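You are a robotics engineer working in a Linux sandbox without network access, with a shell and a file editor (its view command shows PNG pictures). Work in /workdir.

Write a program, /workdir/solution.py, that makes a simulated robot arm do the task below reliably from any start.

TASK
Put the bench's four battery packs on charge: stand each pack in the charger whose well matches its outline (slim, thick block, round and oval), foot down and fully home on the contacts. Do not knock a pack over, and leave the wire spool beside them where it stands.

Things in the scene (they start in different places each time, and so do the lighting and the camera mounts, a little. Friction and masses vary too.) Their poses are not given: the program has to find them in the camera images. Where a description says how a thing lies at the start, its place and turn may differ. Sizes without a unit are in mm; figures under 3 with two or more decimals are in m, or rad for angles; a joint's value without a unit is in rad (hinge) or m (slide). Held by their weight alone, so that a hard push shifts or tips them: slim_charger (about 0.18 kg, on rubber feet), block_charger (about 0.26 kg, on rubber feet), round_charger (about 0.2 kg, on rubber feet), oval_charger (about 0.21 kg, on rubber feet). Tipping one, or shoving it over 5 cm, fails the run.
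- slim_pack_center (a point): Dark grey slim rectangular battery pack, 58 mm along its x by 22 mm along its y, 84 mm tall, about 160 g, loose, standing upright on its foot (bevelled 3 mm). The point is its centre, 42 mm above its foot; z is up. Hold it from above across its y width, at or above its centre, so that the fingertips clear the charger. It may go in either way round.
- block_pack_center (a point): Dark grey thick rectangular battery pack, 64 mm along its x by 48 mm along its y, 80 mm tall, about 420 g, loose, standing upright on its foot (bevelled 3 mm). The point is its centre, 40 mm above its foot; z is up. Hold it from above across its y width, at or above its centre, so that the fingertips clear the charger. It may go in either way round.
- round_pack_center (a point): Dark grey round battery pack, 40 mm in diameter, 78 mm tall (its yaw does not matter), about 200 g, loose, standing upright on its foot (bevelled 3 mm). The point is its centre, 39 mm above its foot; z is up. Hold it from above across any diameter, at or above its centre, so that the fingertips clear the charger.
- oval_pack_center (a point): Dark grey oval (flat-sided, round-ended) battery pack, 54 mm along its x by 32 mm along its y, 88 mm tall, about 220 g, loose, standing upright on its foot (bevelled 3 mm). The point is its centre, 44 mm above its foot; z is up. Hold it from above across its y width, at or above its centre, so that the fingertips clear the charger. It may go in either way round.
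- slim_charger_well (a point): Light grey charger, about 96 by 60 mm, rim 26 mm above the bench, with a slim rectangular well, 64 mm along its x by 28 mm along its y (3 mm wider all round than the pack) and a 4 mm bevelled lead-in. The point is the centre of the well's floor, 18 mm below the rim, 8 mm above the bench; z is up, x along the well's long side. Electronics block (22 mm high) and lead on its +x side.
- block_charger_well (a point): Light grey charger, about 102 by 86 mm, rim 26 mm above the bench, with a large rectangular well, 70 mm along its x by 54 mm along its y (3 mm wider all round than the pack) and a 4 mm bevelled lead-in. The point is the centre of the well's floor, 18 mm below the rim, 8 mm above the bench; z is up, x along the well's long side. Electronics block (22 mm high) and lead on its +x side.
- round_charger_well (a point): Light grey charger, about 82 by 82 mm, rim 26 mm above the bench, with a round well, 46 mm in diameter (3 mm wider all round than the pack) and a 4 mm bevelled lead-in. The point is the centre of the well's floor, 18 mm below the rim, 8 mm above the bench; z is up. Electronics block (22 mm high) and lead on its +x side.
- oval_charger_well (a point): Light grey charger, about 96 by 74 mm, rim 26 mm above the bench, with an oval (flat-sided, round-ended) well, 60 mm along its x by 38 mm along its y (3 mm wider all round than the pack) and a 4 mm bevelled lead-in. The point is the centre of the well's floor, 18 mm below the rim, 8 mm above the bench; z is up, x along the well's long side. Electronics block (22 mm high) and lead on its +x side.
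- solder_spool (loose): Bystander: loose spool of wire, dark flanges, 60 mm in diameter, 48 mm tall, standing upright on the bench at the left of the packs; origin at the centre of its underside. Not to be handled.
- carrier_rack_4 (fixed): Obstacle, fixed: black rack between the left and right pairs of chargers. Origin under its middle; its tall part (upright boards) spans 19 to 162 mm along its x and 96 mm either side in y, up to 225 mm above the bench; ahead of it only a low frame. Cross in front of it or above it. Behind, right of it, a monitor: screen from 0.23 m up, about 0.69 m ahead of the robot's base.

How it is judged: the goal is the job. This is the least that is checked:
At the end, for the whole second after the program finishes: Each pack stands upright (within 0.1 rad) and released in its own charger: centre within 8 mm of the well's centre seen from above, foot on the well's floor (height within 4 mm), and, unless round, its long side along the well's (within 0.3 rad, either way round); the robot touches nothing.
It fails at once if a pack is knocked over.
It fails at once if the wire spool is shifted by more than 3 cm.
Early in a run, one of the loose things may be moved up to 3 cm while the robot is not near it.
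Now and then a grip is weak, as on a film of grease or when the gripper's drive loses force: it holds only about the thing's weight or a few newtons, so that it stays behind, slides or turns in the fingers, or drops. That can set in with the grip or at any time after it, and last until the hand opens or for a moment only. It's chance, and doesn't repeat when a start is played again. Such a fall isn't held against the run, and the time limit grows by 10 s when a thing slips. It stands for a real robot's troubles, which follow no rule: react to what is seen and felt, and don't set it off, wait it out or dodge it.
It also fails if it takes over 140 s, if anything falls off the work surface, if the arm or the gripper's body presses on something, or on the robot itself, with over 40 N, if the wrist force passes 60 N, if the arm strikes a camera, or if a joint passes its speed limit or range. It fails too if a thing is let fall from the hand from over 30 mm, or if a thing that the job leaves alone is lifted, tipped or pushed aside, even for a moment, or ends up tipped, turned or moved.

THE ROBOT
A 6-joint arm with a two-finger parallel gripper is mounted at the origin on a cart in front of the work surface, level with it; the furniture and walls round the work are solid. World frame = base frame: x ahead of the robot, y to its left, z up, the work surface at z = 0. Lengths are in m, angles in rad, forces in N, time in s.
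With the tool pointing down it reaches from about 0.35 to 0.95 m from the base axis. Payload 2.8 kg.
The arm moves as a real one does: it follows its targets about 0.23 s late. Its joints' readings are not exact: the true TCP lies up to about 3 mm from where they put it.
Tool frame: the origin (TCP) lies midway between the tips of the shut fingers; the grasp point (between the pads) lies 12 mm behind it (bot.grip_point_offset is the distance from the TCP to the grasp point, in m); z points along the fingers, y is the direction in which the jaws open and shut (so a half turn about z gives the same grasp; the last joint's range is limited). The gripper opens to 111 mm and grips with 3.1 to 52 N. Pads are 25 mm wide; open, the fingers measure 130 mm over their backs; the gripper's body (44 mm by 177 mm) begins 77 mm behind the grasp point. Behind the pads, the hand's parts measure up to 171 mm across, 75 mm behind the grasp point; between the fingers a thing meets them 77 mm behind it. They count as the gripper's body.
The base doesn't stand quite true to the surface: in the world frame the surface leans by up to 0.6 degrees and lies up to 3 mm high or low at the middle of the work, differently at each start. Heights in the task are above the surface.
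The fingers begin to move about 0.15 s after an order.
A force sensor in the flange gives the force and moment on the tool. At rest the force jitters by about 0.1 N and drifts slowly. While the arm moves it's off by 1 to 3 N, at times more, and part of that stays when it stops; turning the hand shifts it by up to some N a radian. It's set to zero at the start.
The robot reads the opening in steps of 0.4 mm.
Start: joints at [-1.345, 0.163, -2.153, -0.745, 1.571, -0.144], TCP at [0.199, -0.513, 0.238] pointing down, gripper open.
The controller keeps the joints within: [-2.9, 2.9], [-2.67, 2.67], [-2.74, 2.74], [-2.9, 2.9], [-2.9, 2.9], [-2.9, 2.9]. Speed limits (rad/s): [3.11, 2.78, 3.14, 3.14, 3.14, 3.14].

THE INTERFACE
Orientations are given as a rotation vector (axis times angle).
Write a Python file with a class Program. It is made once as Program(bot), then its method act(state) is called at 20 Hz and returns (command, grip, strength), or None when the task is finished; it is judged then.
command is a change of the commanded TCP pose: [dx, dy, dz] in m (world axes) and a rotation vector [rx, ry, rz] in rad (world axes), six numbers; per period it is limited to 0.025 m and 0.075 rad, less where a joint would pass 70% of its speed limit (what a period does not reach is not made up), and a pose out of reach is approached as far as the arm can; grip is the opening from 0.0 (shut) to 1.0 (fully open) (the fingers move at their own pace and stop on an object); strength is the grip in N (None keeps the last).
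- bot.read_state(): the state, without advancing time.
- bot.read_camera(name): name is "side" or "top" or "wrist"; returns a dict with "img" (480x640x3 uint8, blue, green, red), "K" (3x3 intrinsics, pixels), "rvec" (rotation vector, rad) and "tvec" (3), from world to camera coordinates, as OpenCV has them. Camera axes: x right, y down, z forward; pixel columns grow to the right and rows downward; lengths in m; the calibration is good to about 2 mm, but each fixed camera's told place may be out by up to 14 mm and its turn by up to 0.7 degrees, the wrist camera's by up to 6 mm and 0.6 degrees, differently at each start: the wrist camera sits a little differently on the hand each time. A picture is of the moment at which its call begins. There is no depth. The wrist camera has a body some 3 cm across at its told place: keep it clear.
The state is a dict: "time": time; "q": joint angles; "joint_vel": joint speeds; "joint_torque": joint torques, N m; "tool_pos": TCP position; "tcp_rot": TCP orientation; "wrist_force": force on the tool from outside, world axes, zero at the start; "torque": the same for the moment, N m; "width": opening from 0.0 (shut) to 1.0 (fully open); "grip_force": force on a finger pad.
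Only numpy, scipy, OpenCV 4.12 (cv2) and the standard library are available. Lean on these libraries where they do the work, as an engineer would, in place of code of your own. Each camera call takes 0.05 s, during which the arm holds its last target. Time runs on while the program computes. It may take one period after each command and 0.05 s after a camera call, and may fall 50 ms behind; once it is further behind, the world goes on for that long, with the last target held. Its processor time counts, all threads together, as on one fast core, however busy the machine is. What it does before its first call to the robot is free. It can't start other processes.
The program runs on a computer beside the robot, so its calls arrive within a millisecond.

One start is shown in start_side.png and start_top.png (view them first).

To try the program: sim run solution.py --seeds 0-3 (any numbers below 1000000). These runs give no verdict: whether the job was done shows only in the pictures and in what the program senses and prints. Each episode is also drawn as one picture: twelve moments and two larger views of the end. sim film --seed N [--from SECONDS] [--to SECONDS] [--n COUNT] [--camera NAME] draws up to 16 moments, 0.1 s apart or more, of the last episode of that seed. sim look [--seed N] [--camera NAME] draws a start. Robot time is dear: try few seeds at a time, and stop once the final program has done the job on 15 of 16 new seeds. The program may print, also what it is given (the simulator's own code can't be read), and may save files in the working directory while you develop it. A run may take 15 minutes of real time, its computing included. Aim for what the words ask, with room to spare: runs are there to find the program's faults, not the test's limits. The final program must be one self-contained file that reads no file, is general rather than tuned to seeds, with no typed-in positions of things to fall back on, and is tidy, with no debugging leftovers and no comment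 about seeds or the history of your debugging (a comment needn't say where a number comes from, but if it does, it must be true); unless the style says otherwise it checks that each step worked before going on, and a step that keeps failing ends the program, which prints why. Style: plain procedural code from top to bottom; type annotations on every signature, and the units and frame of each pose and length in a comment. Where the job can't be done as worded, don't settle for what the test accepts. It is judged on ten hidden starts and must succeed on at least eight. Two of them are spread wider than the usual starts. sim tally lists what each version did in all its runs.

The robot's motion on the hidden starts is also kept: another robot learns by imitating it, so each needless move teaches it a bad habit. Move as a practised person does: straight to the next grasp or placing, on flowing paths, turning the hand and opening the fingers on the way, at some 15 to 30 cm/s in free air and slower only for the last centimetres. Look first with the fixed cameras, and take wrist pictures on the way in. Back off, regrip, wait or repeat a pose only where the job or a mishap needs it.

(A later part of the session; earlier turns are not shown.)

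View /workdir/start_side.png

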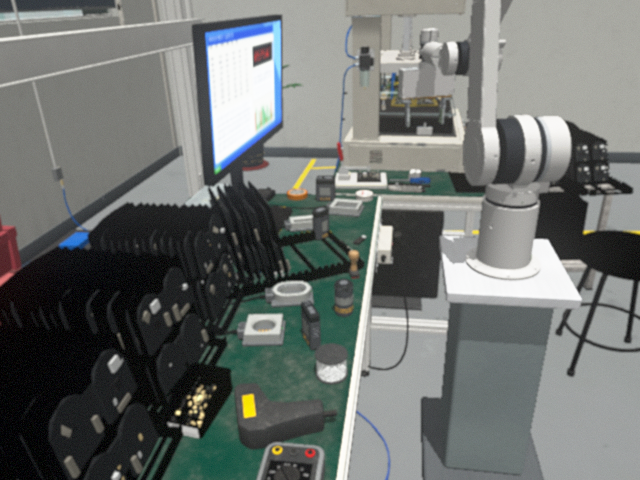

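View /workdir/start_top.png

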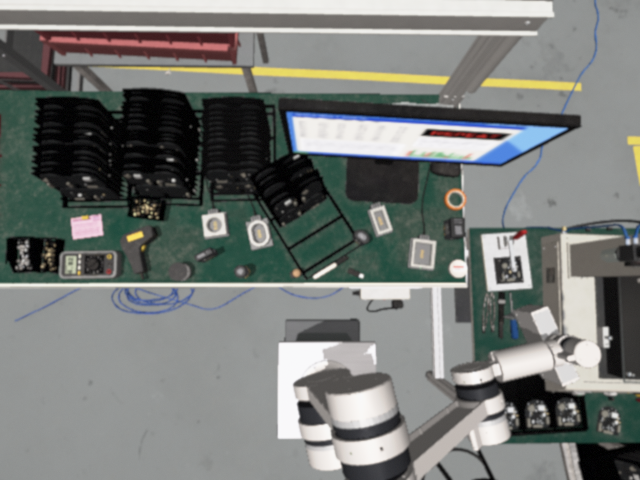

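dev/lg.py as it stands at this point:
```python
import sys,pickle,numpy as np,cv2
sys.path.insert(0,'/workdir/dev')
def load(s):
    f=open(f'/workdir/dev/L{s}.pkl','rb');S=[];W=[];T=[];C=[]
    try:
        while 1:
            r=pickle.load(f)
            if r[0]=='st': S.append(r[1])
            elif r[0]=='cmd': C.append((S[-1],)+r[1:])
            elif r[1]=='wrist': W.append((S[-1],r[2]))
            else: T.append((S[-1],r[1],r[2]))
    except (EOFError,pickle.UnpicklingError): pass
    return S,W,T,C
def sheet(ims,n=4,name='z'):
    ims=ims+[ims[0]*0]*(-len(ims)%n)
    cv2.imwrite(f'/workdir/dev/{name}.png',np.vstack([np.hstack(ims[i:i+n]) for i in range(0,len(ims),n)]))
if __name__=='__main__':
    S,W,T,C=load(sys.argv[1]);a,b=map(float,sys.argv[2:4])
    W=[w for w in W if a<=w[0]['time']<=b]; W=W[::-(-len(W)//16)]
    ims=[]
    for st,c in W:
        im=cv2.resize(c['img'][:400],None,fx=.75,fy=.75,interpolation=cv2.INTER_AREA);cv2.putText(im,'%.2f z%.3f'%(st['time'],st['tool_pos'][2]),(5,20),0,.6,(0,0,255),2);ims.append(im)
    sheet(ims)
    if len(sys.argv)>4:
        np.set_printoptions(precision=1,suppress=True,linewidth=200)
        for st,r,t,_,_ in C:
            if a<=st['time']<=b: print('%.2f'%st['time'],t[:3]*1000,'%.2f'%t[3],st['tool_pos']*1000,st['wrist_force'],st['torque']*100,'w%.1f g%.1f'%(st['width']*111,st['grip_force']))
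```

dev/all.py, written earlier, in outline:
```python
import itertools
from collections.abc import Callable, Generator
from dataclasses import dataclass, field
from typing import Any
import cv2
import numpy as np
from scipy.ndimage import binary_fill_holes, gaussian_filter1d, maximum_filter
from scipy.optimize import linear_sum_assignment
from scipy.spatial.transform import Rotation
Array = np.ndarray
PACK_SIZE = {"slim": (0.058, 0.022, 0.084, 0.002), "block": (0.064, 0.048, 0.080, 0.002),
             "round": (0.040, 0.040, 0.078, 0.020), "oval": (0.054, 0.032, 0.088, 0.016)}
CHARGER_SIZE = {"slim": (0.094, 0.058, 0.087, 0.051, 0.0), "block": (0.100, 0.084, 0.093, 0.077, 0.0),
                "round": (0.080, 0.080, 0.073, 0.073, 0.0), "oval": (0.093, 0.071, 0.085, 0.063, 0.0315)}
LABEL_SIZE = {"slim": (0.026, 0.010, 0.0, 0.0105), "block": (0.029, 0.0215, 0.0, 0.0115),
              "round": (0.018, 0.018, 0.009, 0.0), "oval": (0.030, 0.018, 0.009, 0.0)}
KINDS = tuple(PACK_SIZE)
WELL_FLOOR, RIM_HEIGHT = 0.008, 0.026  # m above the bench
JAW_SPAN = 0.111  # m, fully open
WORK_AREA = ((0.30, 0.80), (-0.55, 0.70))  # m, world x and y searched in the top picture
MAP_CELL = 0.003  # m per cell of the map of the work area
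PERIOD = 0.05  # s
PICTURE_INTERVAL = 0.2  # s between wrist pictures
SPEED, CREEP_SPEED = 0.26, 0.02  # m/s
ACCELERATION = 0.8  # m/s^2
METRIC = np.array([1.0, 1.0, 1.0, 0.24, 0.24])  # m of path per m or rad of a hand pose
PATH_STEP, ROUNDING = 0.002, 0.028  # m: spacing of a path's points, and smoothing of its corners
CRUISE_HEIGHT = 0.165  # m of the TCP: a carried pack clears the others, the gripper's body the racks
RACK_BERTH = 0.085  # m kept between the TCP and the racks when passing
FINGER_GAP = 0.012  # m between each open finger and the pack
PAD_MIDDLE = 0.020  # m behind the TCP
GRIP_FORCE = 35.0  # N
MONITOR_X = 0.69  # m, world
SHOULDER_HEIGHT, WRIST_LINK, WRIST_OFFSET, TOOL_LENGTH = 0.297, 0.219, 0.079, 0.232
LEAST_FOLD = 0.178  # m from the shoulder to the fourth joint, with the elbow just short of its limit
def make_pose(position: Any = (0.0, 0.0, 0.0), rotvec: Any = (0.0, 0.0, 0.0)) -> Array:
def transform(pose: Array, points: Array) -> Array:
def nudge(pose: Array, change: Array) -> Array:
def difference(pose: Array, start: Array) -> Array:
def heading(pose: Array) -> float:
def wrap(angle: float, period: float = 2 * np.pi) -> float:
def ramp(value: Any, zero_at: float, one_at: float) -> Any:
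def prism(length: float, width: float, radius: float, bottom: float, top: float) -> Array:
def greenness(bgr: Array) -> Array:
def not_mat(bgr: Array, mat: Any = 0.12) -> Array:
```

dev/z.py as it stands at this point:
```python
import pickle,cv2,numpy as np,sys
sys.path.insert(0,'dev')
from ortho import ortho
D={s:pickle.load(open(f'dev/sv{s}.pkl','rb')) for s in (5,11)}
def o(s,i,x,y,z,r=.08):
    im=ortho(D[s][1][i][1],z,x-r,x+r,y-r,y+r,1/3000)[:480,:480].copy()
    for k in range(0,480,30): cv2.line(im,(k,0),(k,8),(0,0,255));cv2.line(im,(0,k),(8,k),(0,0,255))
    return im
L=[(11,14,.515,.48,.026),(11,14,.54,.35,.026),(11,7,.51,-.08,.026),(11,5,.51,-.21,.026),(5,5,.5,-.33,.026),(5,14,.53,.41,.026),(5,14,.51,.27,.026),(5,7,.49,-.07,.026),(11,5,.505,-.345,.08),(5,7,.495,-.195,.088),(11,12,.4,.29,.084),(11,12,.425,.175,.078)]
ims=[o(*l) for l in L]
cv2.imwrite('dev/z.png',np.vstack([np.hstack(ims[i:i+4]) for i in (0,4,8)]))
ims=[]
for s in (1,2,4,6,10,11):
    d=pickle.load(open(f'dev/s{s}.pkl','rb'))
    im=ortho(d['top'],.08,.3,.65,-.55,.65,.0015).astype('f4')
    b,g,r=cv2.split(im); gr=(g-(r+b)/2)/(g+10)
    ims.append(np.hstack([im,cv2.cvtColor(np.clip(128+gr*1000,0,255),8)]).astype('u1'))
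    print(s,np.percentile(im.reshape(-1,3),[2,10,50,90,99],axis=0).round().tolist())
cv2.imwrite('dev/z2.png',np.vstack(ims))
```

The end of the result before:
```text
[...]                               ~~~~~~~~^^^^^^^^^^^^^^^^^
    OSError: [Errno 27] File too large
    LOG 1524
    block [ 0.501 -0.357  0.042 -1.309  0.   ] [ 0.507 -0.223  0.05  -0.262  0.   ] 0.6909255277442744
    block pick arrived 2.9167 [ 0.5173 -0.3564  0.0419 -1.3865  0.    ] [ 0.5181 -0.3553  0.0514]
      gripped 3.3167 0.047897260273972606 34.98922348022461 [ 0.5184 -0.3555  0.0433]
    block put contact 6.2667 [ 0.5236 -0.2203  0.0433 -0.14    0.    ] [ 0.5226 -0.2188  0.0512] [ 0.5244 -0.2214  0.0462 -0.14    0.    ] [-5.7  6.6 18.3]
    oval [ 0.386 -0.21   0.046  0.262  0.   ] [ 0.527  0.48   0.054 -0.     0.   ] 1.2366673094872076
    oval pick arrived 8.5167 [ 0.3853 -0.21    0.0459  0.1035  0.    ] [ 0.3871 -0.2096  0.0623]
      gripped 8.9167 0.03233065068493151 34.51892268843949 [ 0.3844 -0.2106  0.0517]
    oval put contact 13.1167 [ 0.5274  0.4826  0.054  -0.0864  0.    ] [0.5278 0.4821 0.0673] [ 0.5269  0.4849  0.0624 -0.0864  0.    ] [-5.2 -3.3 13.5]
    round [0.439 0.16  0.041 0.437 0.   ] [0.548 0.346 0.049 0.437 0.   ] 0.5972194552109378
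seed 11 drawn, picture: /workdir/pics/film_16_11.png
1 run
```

```bash
cd /workdir; python3 dev/lg.py 11 5.2 7 p; echo; python3 dev/lg.py 11 8 9.3 p;echo;  python3 dev/lg.py 11 12.0 14.2 p;  python3 dev/lg.py 11 8.5 14.5
```

View /workdir/dev/z.png

```text
5.22 [ 523.7 -221.1   96.5] -0.18 [ 526.  -235.9  144.9] [ 2.3  1.1 -5.4] [ 4.2 -3.1  0.4] w47.9 g35.0
5.27 [ 523.5 -220.7   92.5] -0.16 [ 525.6 -233.5  136.6] [ 3.  -0.1 -3.7] [6.6 4.9 0.9] w47.9 g35.0
5.32 [ 523.2 -220.2   86.8] -0.15 [ 525.5 -231.8  128.6] [ 1.1  0.9 -4.9] [ 3.5  2.2 -0.2] w47.9 g35.0
5.42 [ 523.  -219.7   82. ] -0.14 [ 524.9 -229.4  113.1] [ 2.3  0.6 -5. ] [ 0.9 -1.1  0.5] w47.9 g35.0
5.47 [ 522.9 -219.    75.6] -0.14 [ 524.4 -228.4  106.6] [ 2.3  1.3 -7. ] [2.5 3.8 0.5] w47.9 g35.0
5.52 [ 522.9 -218.4   65.1] -0.14 [ 524.2 -227.8  101.7] [ 3.   1.8 -5.3] [0.7 4.  1.2] w47.9 g35.0
5.62 [ 522.8 -218.    61.9] -0.14 [ 524.6 -227.1   93.5] [ 2.4  0.9 -3.8] [-4.4 -2.   1.1] w47.9 g35.0
5.67 [ 522.7 -217.8   59.5] -0.14 [ 524.6 -226.4   89.1] [ 1.9  0.1 -5.4] [-0.6  2.5 -1.2] w47.9 g35.0
5.72 [ 522.7 -217.5   55.4] -0.14 [ 524.6 -225.5   84.2] [ 1.5 -0.8 -4. ] [ 1.7 -0.1 -0.2] w47.9 g35.0
5.82 [ 522.9 -217.4   54.2] -0.14 [ 524.  -223.7   73.5] [ 2.6 -1.5 -5.2] [-1.6 -0.6 -0.2] w47.9 g35.0
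5.87 [ 523.3 -217.7   53.2] -0.14 [ 523.4 -222.4   68.5] [ 3.4 -0.4 -4.2] [ 0.3  2.8 -1.4] w47.9 g35.0
5.92 [ 523.7 -218.4   52.2] -0.14 [ 523.  -221.2   64.5] [ 3.1  1.2 -5. ] [0.5 2.5 0.3] w47.9 g35.0
5.97 [ 524.  -219.1   51.2] -0.14 [ 522.9 -220.3   61.3] [ 2.5  0.5 -5.1] [1.4 0.3 0.3] w47.9 g35.0
6.02 [ 524.1 -219.8   50.2] -0.14 [ 523.  -219.7   58.9] [ 2.5  0.7 -5.1] [ 1.7 -0.3  0.6] w47.9 g35.0
6.07 [ 524.1 -220.4   49.2] -0.14 [ 523.1 -219.3   56.9] [ 2.7  0.7 -4. ] [ 0.4 -1.3 -0.1] w47.9 g35.0
6.12 [ 524.2 -220.9   48.2] -0.14 [ 523.  -219.    55.3] [ 1.8  0.5 -4.1] [ 1.7 -1.1  0.8] w47.9 g35.0
6.17 [ 524.3 -221.2   47.2] -0.14 [ 522.9 -218.9   53.8] [ 2.4  0.6 -4.2] [-0.4 -1.7  0.7] w47.9 g35.0
6.22 [ 524.4 -221.4   46.2] -0.14 [ 522.7 -218.8   52.4] [ 2.5  1.  -3.9] [-0.4 -1.9  0.7] w47.9 g35.0
6.27 [ 524.4 -221.4   51.2] -0.14 [ 522.6 -218.8   51.2] [-5.7  6.6 18.3] [ 99.3 158.2  -7. ] w47.9 g35.0
6.32 [ 524.4 -221.4   51.2] -0.14 [ 523.4 -219.2   51.1] [-10.3  10.   29.1] [200.3 268.2   5.6] w47.9 g35.0
6.37 [ 524.4 -221.4   51.2] -0.14 [ 523.8 -219.3   50.9] [-16.9  15.5  44.3] [317.7 409.   14.7] w47.9 g35.0
6.42 [ 524.4 -221.4   51.2] -0.14 [ 523.8 -219.4   50.9] [-17.4  15.9  43.7] [310.7 418.6  11.3] w47.9 g35.0
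6.47 [ 524.4 -221.4   51.2] -0.14 [ 523.8 -219.4   50.8] [3.7 0.6 1.8] [ -0.5 -11.9   0.7] w50.7 g0.0
6.52 [ 524.4 -221.4   59.2] -0.14 [ 523.9 -219.5   50.8] [2.7 1.  0.5] [0.5 0.5 0.7] w55.5 g0.0
6.62 [ 524.4 -221.4   65.2] -0.14 [ 524.2 -219.7   50.7] [2.2 1.6 0.5] [-0.2  0.1  0.6] w67.1 g0.0
6.67 [ 524.4 -221.4   73.2] -0.14 [ 524.  -219.5   50.2] [2.1 1.2 0.4] [-1.8 -2.3  0.6] w70.2 g0.0
6.72 [ 524.3 -221.4   97.2] -0.14 [ 523.2 -219.1   49.8] [ 3.   0.7 -1.6] [-0.5  1.3 -0.2] w71.4 g0.0
6.82 [ 524.1 -221.4  110.2] -0.14 [ 522.5 -218.7   55.1] [ 2.7  3.4 -1.8] [-0.2  2.5  1.5] w71.8 g0.0
6.87 [ 523.5 -221.3  123.2] -0.14 [ 523.1 -219.1   61.2] [ 3.1  1.  -0.9] [-0.7 -1.7 -0.5] w71.8 g0.0
6.92 [ 518.  -220.9  147.1] -0.11 [ 523.3 -219.2   68.7] [ 4.3 -0.2  0.7] [-0.6 -0.4  0.5] w71.8 g0.0

8.02 [ 383.1 -209.4   77. ] 0.09 [ 398.9 -214.1  145.9] [1.9 1.8 1.3] [-1.   2.9  1.1] w55.9 g0.0
8.07 [ 382.5 -208.7   69.6] 0.09 [ 396.  -213.8  136.9] [ 1.4 -0.   0.6] [2.  5.8 0.6] w55.9 g0.0
8.12 [ 382.6 -208.1   57.9] 0.10 [ 394.6 -214.   127.5] [2.5 0.4 1.6] [ 1.4  2.6 -0.3] w55.9 g0.0
8.22 [ 382.4 -208.    54.4] 0.10 [ 391.9 -213.2  104.9] [2.7 0.6 2.2] [-0.6  0.2  0.2] w55.9 g0.0
8.27 [ 382.4 -208.4   51.8] 0.10 [ 389.9 -211.8   93.7] [ 2.9  0.1 -0.3] [ 2.6  2.9 -0.5] w55.9 g0.0
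8.32 [ 382.4 -208.5   47.6] 0.10 [ 388.9 -211.    84.8] [2.9 0.3 0.6] [ 1.3  1.5 -0.8] w55.9 g0.0
8.42 [ 382.6 -209.1   46.2] 0.10 [ 387.7 -210.    70.8] [2.4 0.7 0.1] [-0.6  0.3  0.3] w55.9 g0.0
8.47 [ 383.  -209.6   45.9] 0.10 [ 387.2 -209.6   65.8] [ 3.4  2.  -0.2] [ 0.1  2.4 -0.1] w55.9 g0.0
8.52 [ 383.  -209.6   45.9] 0.10 [ 387.1 -209.6   62.3] [ 3.   0.6 -0.6] [-0.5  2.   0.4] w55.9 g0.0
8.57 [ 383.  -209.6   45.9] 0.10 [ 387.3 -209.8   59.5] [2.7 0.7 0. ] [-0.2  1.1  0.3] w55.9 g0.0
8.62 [ 383.  -209.6   45.9] 0.10 [ 387.3 -210.1   57.4] [2.5 1.1 1. ] [0.2 0.1 0.9] w55.9 g0.0
8.67 [ 383.  -209.6   45.9] 0.10 [ 386.7 -210.3   55.5] [2.9 1.  1. ] [-0.9  0.  -0.3] w55.9 g0.0
8.72 [ 383.  -209.6   45.9] 0.10 [ 385.9 -210.3   54. ] [2.1 1.6 0.2] [ 0.3  0.9 -0.2] w53.5 g0.0
8.77 [ 383.  -209.6   45.9] 0.10 [ 385.3 -210.3   52.9] [2.4 1.3 0.3] [ 0.3  1.6 -0.1] w48.3 g0.0
8.82 [ 383.  -209.6   45.9] 0.10 [ 384.8 -210.4   52.3] [2.7 1.1 0.6] [-1.1  0.7 -0.8] w42.7 g0.0
8.87 [ 383.  -209.6   45.9] 0.10 [ 384.6 -210.5   51.9] [3.1 1.  1. ] [-0.8  1.2 -0.9] w36.7 g0.0
8.92 [ 383.  -209.6   53.9] 0.10 [ 384.4 -210.6   51.7] [3.  0.3 4.1] [-5.7 -1.2 -0.4] w32.3 g34.5
9.02 [ 383.  -209.6   59.8] 0.10 [ 384.5 -210.8   51.7] [2.3 3.4 9.8] [58.3  8.6  0.2] w32.3 g34.5
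9.07 [ 383.  -209.6   67.8] 0.10 [ 384.5 -210.8   51.7] [ 2.4  3.4 11. ] [58.4  4.4 -0.1] w32.3 g34.5
9.12 [ 383.  -209.5   91.8] 0.10 [ 384.2 -210.6   51.8] [ 2.8 -0.6 -0.7] [-6.  -5.8 -1.5] w32.3 g34.5
9.22 [ 383.  -209.4  104.8] 0.10 [ 382.  -208.8   54.5] [ 3.2  0.3 -1.8] [3.1 5.1 0.4] w32.3 g34.5
9.27 [ 383.  -209.   117.8] 0.10 [ 382.1 -209.    59.3] [ 3.1 -0.1 -2.3] [-6.5 -5.5 -0.4] w32.3 g34.5

12.02 [515.6 437.9 166.2] -0.07 [501.4 357.3 164.6] [ 4.1  2.4 -0.1] [ 8.9 -2.7 -0.7] w32.3 g34.5
12.07 [518.7 450.5 165.1] -0.07 [504.2 369.3 164.3] [ 2.1  1.  -1.4] [-2.7  2.7  0.2] w32.3 g34.5
12.12 [524.  470.9 157. ] -0.08 [507.1 381.6 164.2] [3.2 1.1 0.1] [-3.9  3.9 -0.1] w32.3 g34.5
12.22 [525.3 475.6 151.4] -0.08 [514.3 408.4 164.8] [ 2.5  1.8 -1.1] [ 9.5 -3.8  0.4] w32.3 g34.5
12.27 [526.2 478.8 144.3] -0.08 [517.1 420.3 163.9] [ 3.5  0.1 -0.5] [-0.3  1.8 -0.1] w32.3 g34.5
12.32 [527.2 482.2 126. ] -0.08 [520.  431.9 162.5] [ 3.6  0.1 -1.9] [ 2.4  0.4 -0.7] w32.3 g34.5
12.42 [527.4 482.8 114.7] -0.08 [525.  451.9 155.7] [ 2.5  1.5 -1. ] [11.5 -2.7  0.3] w32.3 g34.5
12.47 [527.5 483.  103.9] -0.08 [526.1 458.4 150.1] [ 3.   1.4 -1.1] [ 9.2 -3.3 -0.5] w32.3 g34.5
12.52 [527.6 483.1  86.4] -0.08 [526.1 462.8 142.5] [ 1.3  0.  -1.6] [2.6 4.7 0.7] w32.3 g34.5
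12.62 [527.4 484.2  81.3] -0.08 [527.5 469.3 125.3] [ 2.   0.1 -0.7] [ 5.7 -3.3 -0.2] w32.3 g34.5
12.67 [527.3 484.8  76.9] -0.08 [527.7 470.9 115.9] [ 1.2  0.3 -3.6] [ 1.8  2.8 -0.9] w32.3 g34.5
12.72 [527.1 485.1  70.4] -0.09 [528.  472.2 106.9] [ 2.6  0.3 -1.8] [ 2.2 -1.9  0. ] w32.3 g34.5
12.82 [527.  485.3  68.4] -0.09 [528.  473.7  89.7] [ 3.1  0.9 -1.1] [-0.5 -1.5  0.4] w32.3 g34.5
12.87 [527.  485.4  66.8] -0.09 [527.9 474.6  82.9] [ 3.   1.  -1.9] [-2.1  1.  -0.7] w32.3 g34.5
12.92 [526.9 485.5  65.6] -0.09 [528.1 476.3  78.1] [ 1.3  0.5 -2.6] [-0.3 -0.7  1.6] w32.3 g34.5
12.97 [526.8 485.5  64.4] -0.09 [528.2 478.1  74.4] [ 3.3  0.7 -2.1] [ 2.  -1.3 -0.7] w32.3 g34.5
13.02 [526.8 485.5  63.4] -0.09 [528.1 479.7  71.4] [ 2.7  0.3 -0.3] [ 1.9 -1.3 -0.3] w32.3 g34.5
13.07 [526.9 484.9  62.4] -0.09 [527.9 481.   69. ] [ 1.6  0.9 -1.1] [ 1.2 -0.3  1.7] w32.3 g34.5
13.12 [526.9 484.9  67.3] -0.09 [527.8 482.1  67.3] [-5.2 -3.3 13.5] [-120.9  151.6  -16.5] w32.3 g34.6
13.17 [526.9 484.9  67.3] -0.09 [528.2 483.3  66.6] [-4.5 -6.3 17.9] [-190.4  131.8  -21. ] w31.9 g34.9
13.22 [526.9 484.9  67.3] -0.09 [528.4 483.9  66. ] [ 1.6  3.7 -0.1] [51.5 17.8  0.2] w31.9 g34.8
13.27 [526.9 484.9  67.3] -0.09 [528.1 483.7  65.1] [ 1.6  0.7 -0.7] [ 7.7 12.9  0.1] w31.9 g34.8
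13.32 [526.9 484.9  67.3] -0.09 [528.1 483.7  65. ] [2.2 1.  0.7] [0.6 0.5 0.4] w34.7 g0.0
13.37 [526.9 484.9  75.3] -0.09 [528.1 483.7  65. ] [2.2 1.  0.3] [1.3 0.4 1.1] w39.5 g0.0
13.47 [526.9 484.9  81.3] -0.09 [528.1 483.7  65. ] [2.1 1.  0.2] [-0.2  1.  -0. ] w51.1 g0.0
13.52 [526.9 484.9  89.3] -0.09 [528.1 483.7  65. ] [2.2 0.7 0.3] [0.3 0.2 0.7] w54.3 g0.0
13.57 [526.8 484.6 113.3] -0.09 [528.1 483.7  65.1] [2.1 0.5 0.1] [-0.1 -1.1 -0.6] w55.5 g0.0
13.67 [526.6 483.8 126.2] -0.09 [526.7 482.7  68.5] [ 2.8 -0.  -1. ] [-0.7  2.9  0. ] w55.9 g0.0
13.72 [526.1 481.8 138.6] -0.08 [526.5 482.5  73.6] [ 2.5  0.4 -0.3] [ 1.7 -1.5  0.3] w55.9 g0.0
13.77 [523.6 472.8 155.1] -0.06 [526.  482.1  80.8] [ 2.1  1.6 -0.9] [-0.4  2.3  0.4] w55.9 g0.0
13.87 [522.  466.8 159.1] -0.04 [526.4 482.4 103.3] [3.3 0.9 0.3] [1.2 0.1 0.2] w55.9 g0.0
13.92 [520.  459.3 161.8] -0.03 [526.6 482.6 115.5] [3.7 1.8 0.7] [ 1.3 -1.6 -0.5] w55.9 g0.0
13.97 [514.8 439.8 164.4] 0.00 [526.3 482.4 127.1] [ 4.7  1.7 -0.6] [-0.2  1.4 -0.4] w55.9 g0.0
14.07 [511.6 428.2 164.8] 0.02 [524.6 479.5 148.2] [1.2 1.3 3.1] [ 3.5  1.2 -0.6] w55.9 g0.0
14.12 [508.4 416.3 165. ] 0.04 [523.  475.4 154.9] [2.4 2.5 1. ] [ 7.5  1.4 -1.2] w58.7 g0.0
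14.17 [502.  392.7 165. ] 0.07 [520.8 468.7 158.8] [1.6 0.6 1.1] [ 6. -1.  0.] w62.3 g0.0
```

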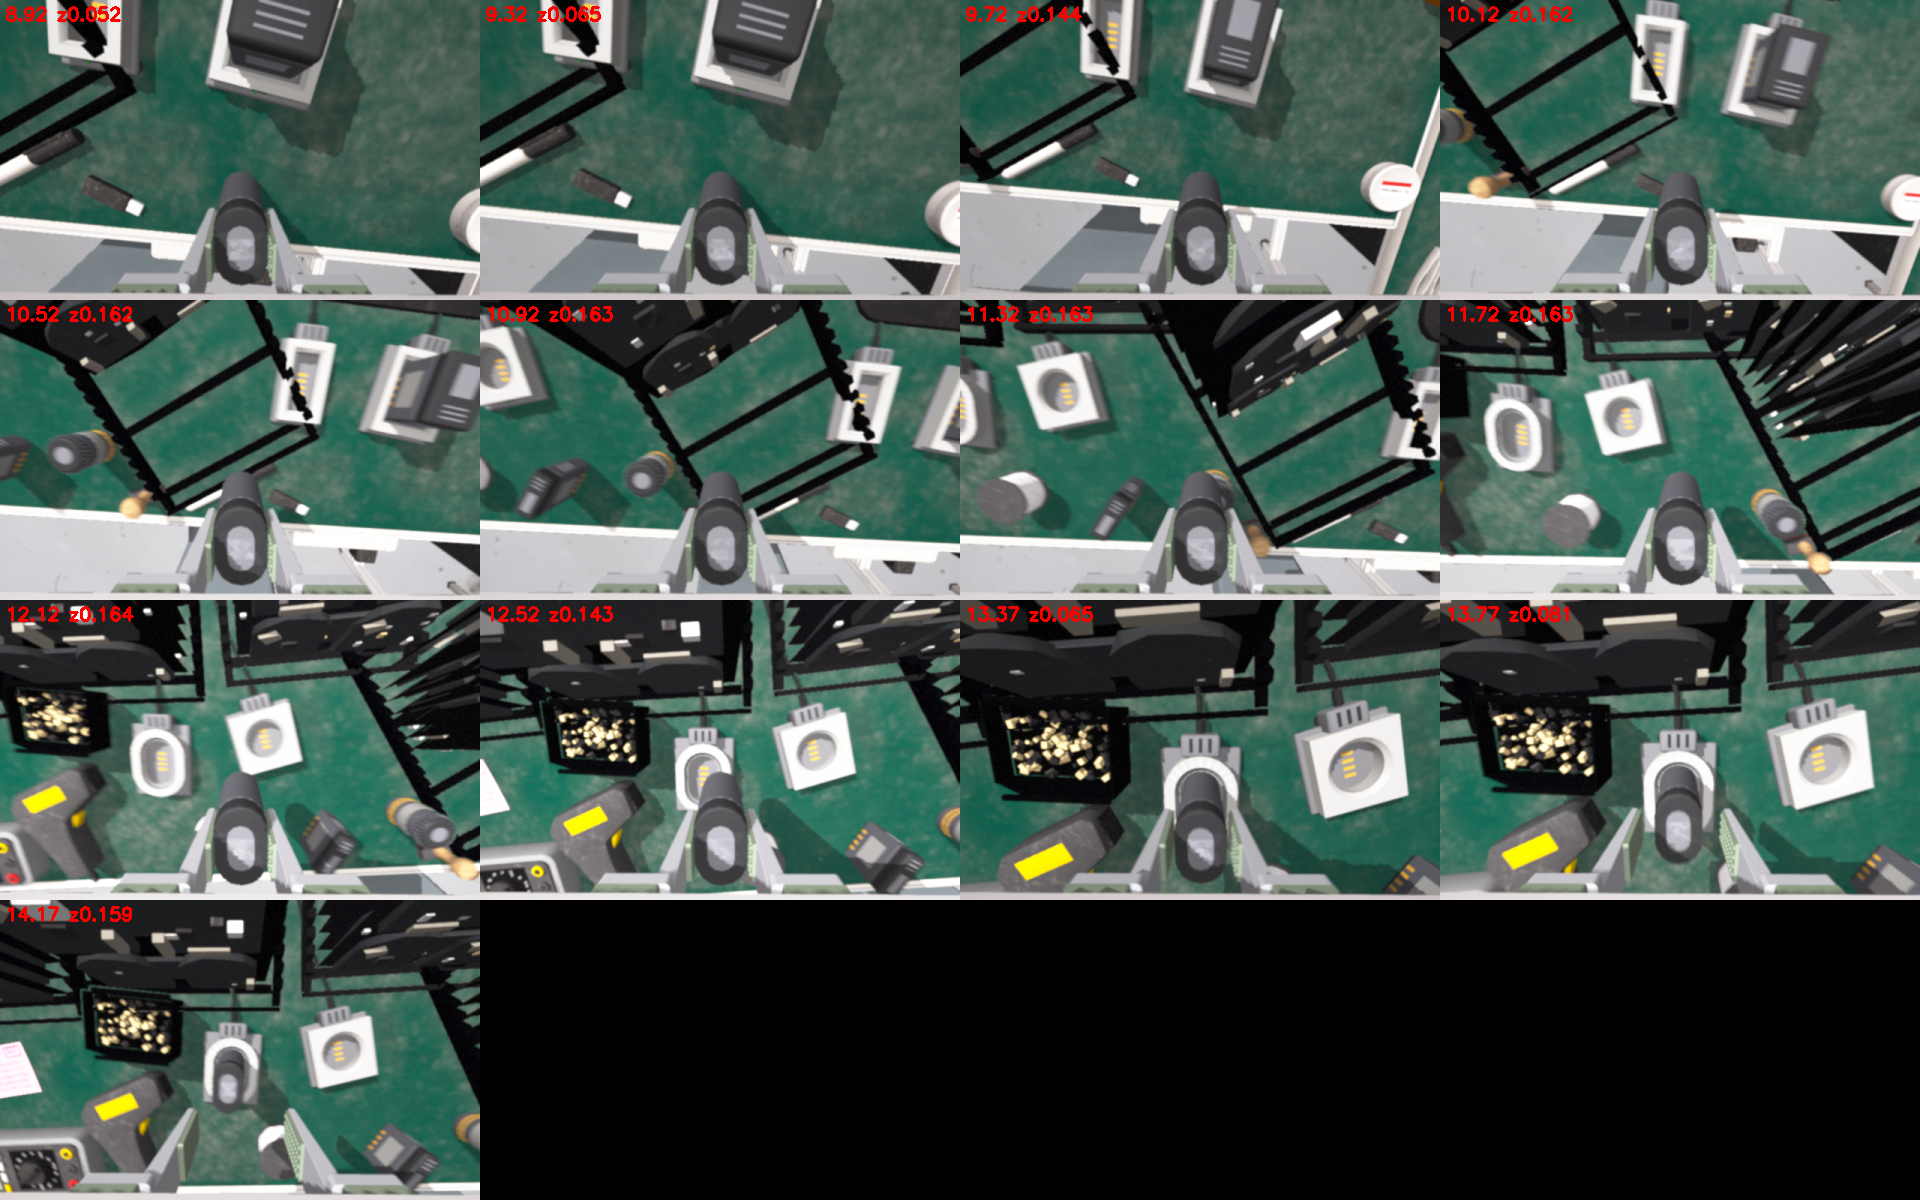

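```bash
cd /workdir; cat > dev/t6.py <<'E'
from lg import *
from scipy.signal import lfilter
from scipy.optimize import least_squares
S,W,T,C=load(11)
t=np.array([c[0]['time'] for c in C]);u=np.array([c[2][:3] for c in C]);p=np.array([c[0]['tool_pos'] for c in C])
ts=np.r_[t[1:]-.05,t[-1]]
g=np.arange(t[0],t[-1],.005);U=u[np.clip(np.searchsorted(ts,g+1e-6)-1,0,None)]-u[0]
def lp(x,tau): a=np.exp(-.005/tau);return lfilter([1-a],[1,-a],x,axis=0)
def m(x):
    Y=lp(lp(U,x[1]),x[2]);Y=Y*(1-x[3])+x[3]*lp(Y,x[4])
    return np.column_stack([np.interp(t-x[0],g,Y[:,k]) for k in range(3)])+u[0]
r=least_squares(lambda x:(m(x)-p).ravel(),[.08,.1,.04,.05,.5],bounds=([0,.005,.005,-1,.1],[.3,1,1,1,3]));print(r.x,r.fun.std())
e=(p-m(r.x))*1000
im=np.full((900,1800,3),255,'u1')
for k in range(3):
    y0=150+300*k
    for v in(-5,0,5):cv2.line(im,(0,y0-v*15),(1800,y0-v*15),(200,200,200))
    cv2.polylines(im,[np.c_[t*108,y0-e[:,k]*15].astype('i4')],False,(0,0,255),2)
    cv2.polylines(im,[np.c_[t*108,y0-np.gradient(p[:,k],t)*400].astype('i4')],False,(255,0,0),1)
for k in range(17):cv2.putText(im,str(k),(k*108,890),0,.5,0)
cv2.imwrite('dev/z2.png',im)
E
python3 dev/t6.py
cat > dev/t7.py <<'E'
from lg import *
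from all import *
np.set_printoptions(precision=1,suppress=True,linewidth=200)
S,W,T,C=load(sys.argv[1]);M=calibrate_mount(W[0][1],W[0][0]);ims=[];held=None;prev=0
for st,c in W[1:]:
    w=st['width']*JAW_SPAN
    if st['grip_force']>5 and not prev:
        kind=min(KINDS,key=lambda k:abs(PACK_SIZE[k][1]-w));cm=[x for x in C if x[0]['time']>=st['time']][0]
        held=np.linalg.inv(tool_pose(st))@make_pose(cm[3][kind][:3,3],(0,0,cm[2][3]));held[1,3]=0;end=None;n=0;h0=held
    elif st['grip_force']<=5 and not prev: continue
    prev=st['grip_force']>5
    v=make_view(c);v.camera=M
    for q in hand_parts(w): fill_hull(v.clear,project(v,q),0)
    mid=make_pose((0,0,PACK_SIZE[kind][2]-.02))
    J=np.array([[1,0,0,0,0,0],[0,0,1,0,0,0],[.06,0,0,0,1,0]]).T*[.004,.006,.06]
    sp=J@J.T+variances(1e-4,.0005,1e-4,.005,1e-4,.005)
    fs={e:fit_outline(v,[PACK_SHAPE[kind],label_shape(kind,e)],held,sp,(8,5,3)) for e in ((1,-1) if end is None else (end,))}
    end=max(fs,key=lambda e:fs[e].support);f=fs[end];held=f.pose
    print('%.2f'%st['time'],kind,end,difference(held,h0)*[1000,1000,1000,57,57,57],'%.2f %.2f'%(f.support,f.sight),np.sqrt(np.diag(f.spread))[[0,2,4]]*[1000,1000,57])
    if n%5==0:
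        im=cv2.resize(v.image,None,fx=2,fy=2,interpolation=cv2.INTER_CUBIC)
        for a in (PACK_SHAPE[kind],label_shape(kind,end)):
            for u in project(v,transform(held,silhouette(v,a,held)[0]))*2+.5: cv2.circle(im,tuple(u.round().astype(int).tolist()),1,(0,0,255),-1)
        ims.append(im[400:820,440:840])
    n+=1
sheet(ims[:20],5)
E
python3 dev/t7.py 11
```

View /workdir/dev/z2.png

View /workdir/dev/z.png

```text
[0.14220196 0.06140471 0.06144391 0.02269545 1.03080834] 0.002557827435141397
3.32 block 1 [-0.8 -0.1  4.  -0.   3.  -0. ] 0.83 0.71 [0.9 1.6 0.6]
3.52 block 1 [-1.  -0.1  4.9 -0.   3.2 -0. ] 0.83 0.70 [0.9 1.6 0.6]
3.72 block 1 [-1.2 -0.1  5.1 -0.   3.2 -0. ] 0.83 0.70 [0.9 1.6 0.6]
3.92 block 1 [-1.1 -0.1  5.1 -0.   3.2 -0. ] 0.85 0.70 [0.9 1.6 0.6]
4.12 block 1 [-1.2 -0.1  5.1 -0.   3.2 -0. ] 0.84 0.70 [0.8 1.6 0.6]
4.32 block 1 [-1.2 -0.1  5.2 -0.   3.2 -0. ] 0.86 0.70 [0.8 1.5 0.6]
4.52 block 1 [-1.2 -0.1  5.2 -0.   3.2 -0. ] 0.86 0.70 [0.8 1.6 0.6]
4.72 block 1 [-1.3 -0.1  5.3 -0.   3.2 -0. ] 0.83 0.70 [0.8 1.6 0.6]
4.92 block 1 [-1.3 -0.1  5.3 -0.   3.2 -0. ] 0.83 0.70 [1.  1.6 0.6]
5.12 block 1 [-1.3 -0.1  5.3 -0.   3.2 -0. ] 0.82 0.70 [0.9 1.6 0.6]
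5.32 block 1 [-1.3 -0.1  5.5 -0.   3.2 -0. ] 0.85 0.70 [0.8 1.6 0.6]
5.52 block 1 [-1.3 -0.1  5.1 -0.   3.1 -0. ] 0.82 0.71 [0.8 1.6 0.6]
5.72 block 1 [-1.6 -0.1  5.4 -0.   3.   0. ] 0.79 0.71 [1.  1.6 0.6]
6.52 block 1 [-0.3 -0.5  3.9 -0.2  3.7 -0. ] 0.75 0.75 [0.8 1.6 0.6]
8.92 oval 1 [-0.6 -0.1  2.  -0.   0.3 -0. ] 0.68 0.71 [1.1 1.9 0.7]
9.12 oval 1 [-0.8 -0.2  2.6 -0.1  0.5 -0. ] 0.74 0.71 [1.1 2.  0.8]
9.32 oval 1 [-0.7 -0.3  2.7 -0.1  0.5 -0. ] 0.71 0.72 [1.1 2.  0.7]
9.52 oval 1 [-0.6 -0.3  2.7 -0.1  0.6 -0. ] 0.75 0.71 [1.1 1.9 0.8]
9.72 oval 1 [-0.8 -0.3  2.7 -0.1  0.5 -0. ] 0.75 0.71 [1.1 1.9 0.7]
9.92 oval 1 [-0.9 -0.2  2.9 -0.1  0.5 -0. ] 0.75 0.71 [1.1 2.  0.7]
10.12 oval 1 [-0.9 -0.2  2.9 -0.1  0.5 -0. ] 0.68 0.71 [1.1 2.  0.8]
10.32 oval 1 [-0.9 -0.2  2.8 -0.1  0.5 -0. ] 0.75 0.71 [1.  1.9 0.7]
10.52 oval 1 [-0.8 -0.2  2.7 -0.1  0.5 -0. ] 0.70 0.72 [1.2 1.9 0.8]
10.72 oval 1 [-0.9 -0.2  2.8 -0.1  0.5 -0. ] 0.69 0.71 [1.1 2.  0.8]
10.92 oval 1 [-0.8 -0.2  2.9 -0.1  0.5 -0. ] 0.71 0.72 [1.1 2.  0.7]
11.12 oval 1 [-1.  -0.2  3.2 -0.1  0.6 -0. ] 0.61 0.72 [1.2 2.1 0.8]
11.32 oval 1 [-1.1 -0.3  3.3 -0.2  0.5 -0. ] 0.68 0.72 [1.  2.  0.7]
11.52 oval 1 [-0.9 -0.3  3.1 -0.2  0.6 -0. ] 0.73 0.72 [1.  2.  0.7]
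11.72 oval 1 [-0.8 -0.3  2.9 -0.2  0.5 -0. ] 0.72 0.72 [1.  2.  0.7]
11.92 oval 1 [-0.7 -0.3  2.8 -0.2  0.6 -0. ] 0.73 0.72 [1.1 1.9 0.8]
12.12 oval 1 [-0.9 -0.3  2.8 -0.2  0.5 -0. ] 0.75 0.71 [1.2 2.  0.8]
12.32 oval 1 [-1.  -0.3  3.  -0.2  0.5 -0. ] 0.73 0.71 [1.  1.9 0.7]
12.52 oval 1 [-1.4 -0.3  3.2 -0.2  0.3 -0. ] 0.67 0.71 [1.1 2.  0.8]
12.72 oval 1 [-1.5 -0.2  3.5 -0.2  0.4 -0. ] 0.69 0.71 [1.1 2.1 0.7]
13.37 oval 1 [ 2.4 -0.3  4.2 -0.2  3.5  0. ] 0.47 0.84 [1.3 1.8 0.8]
```

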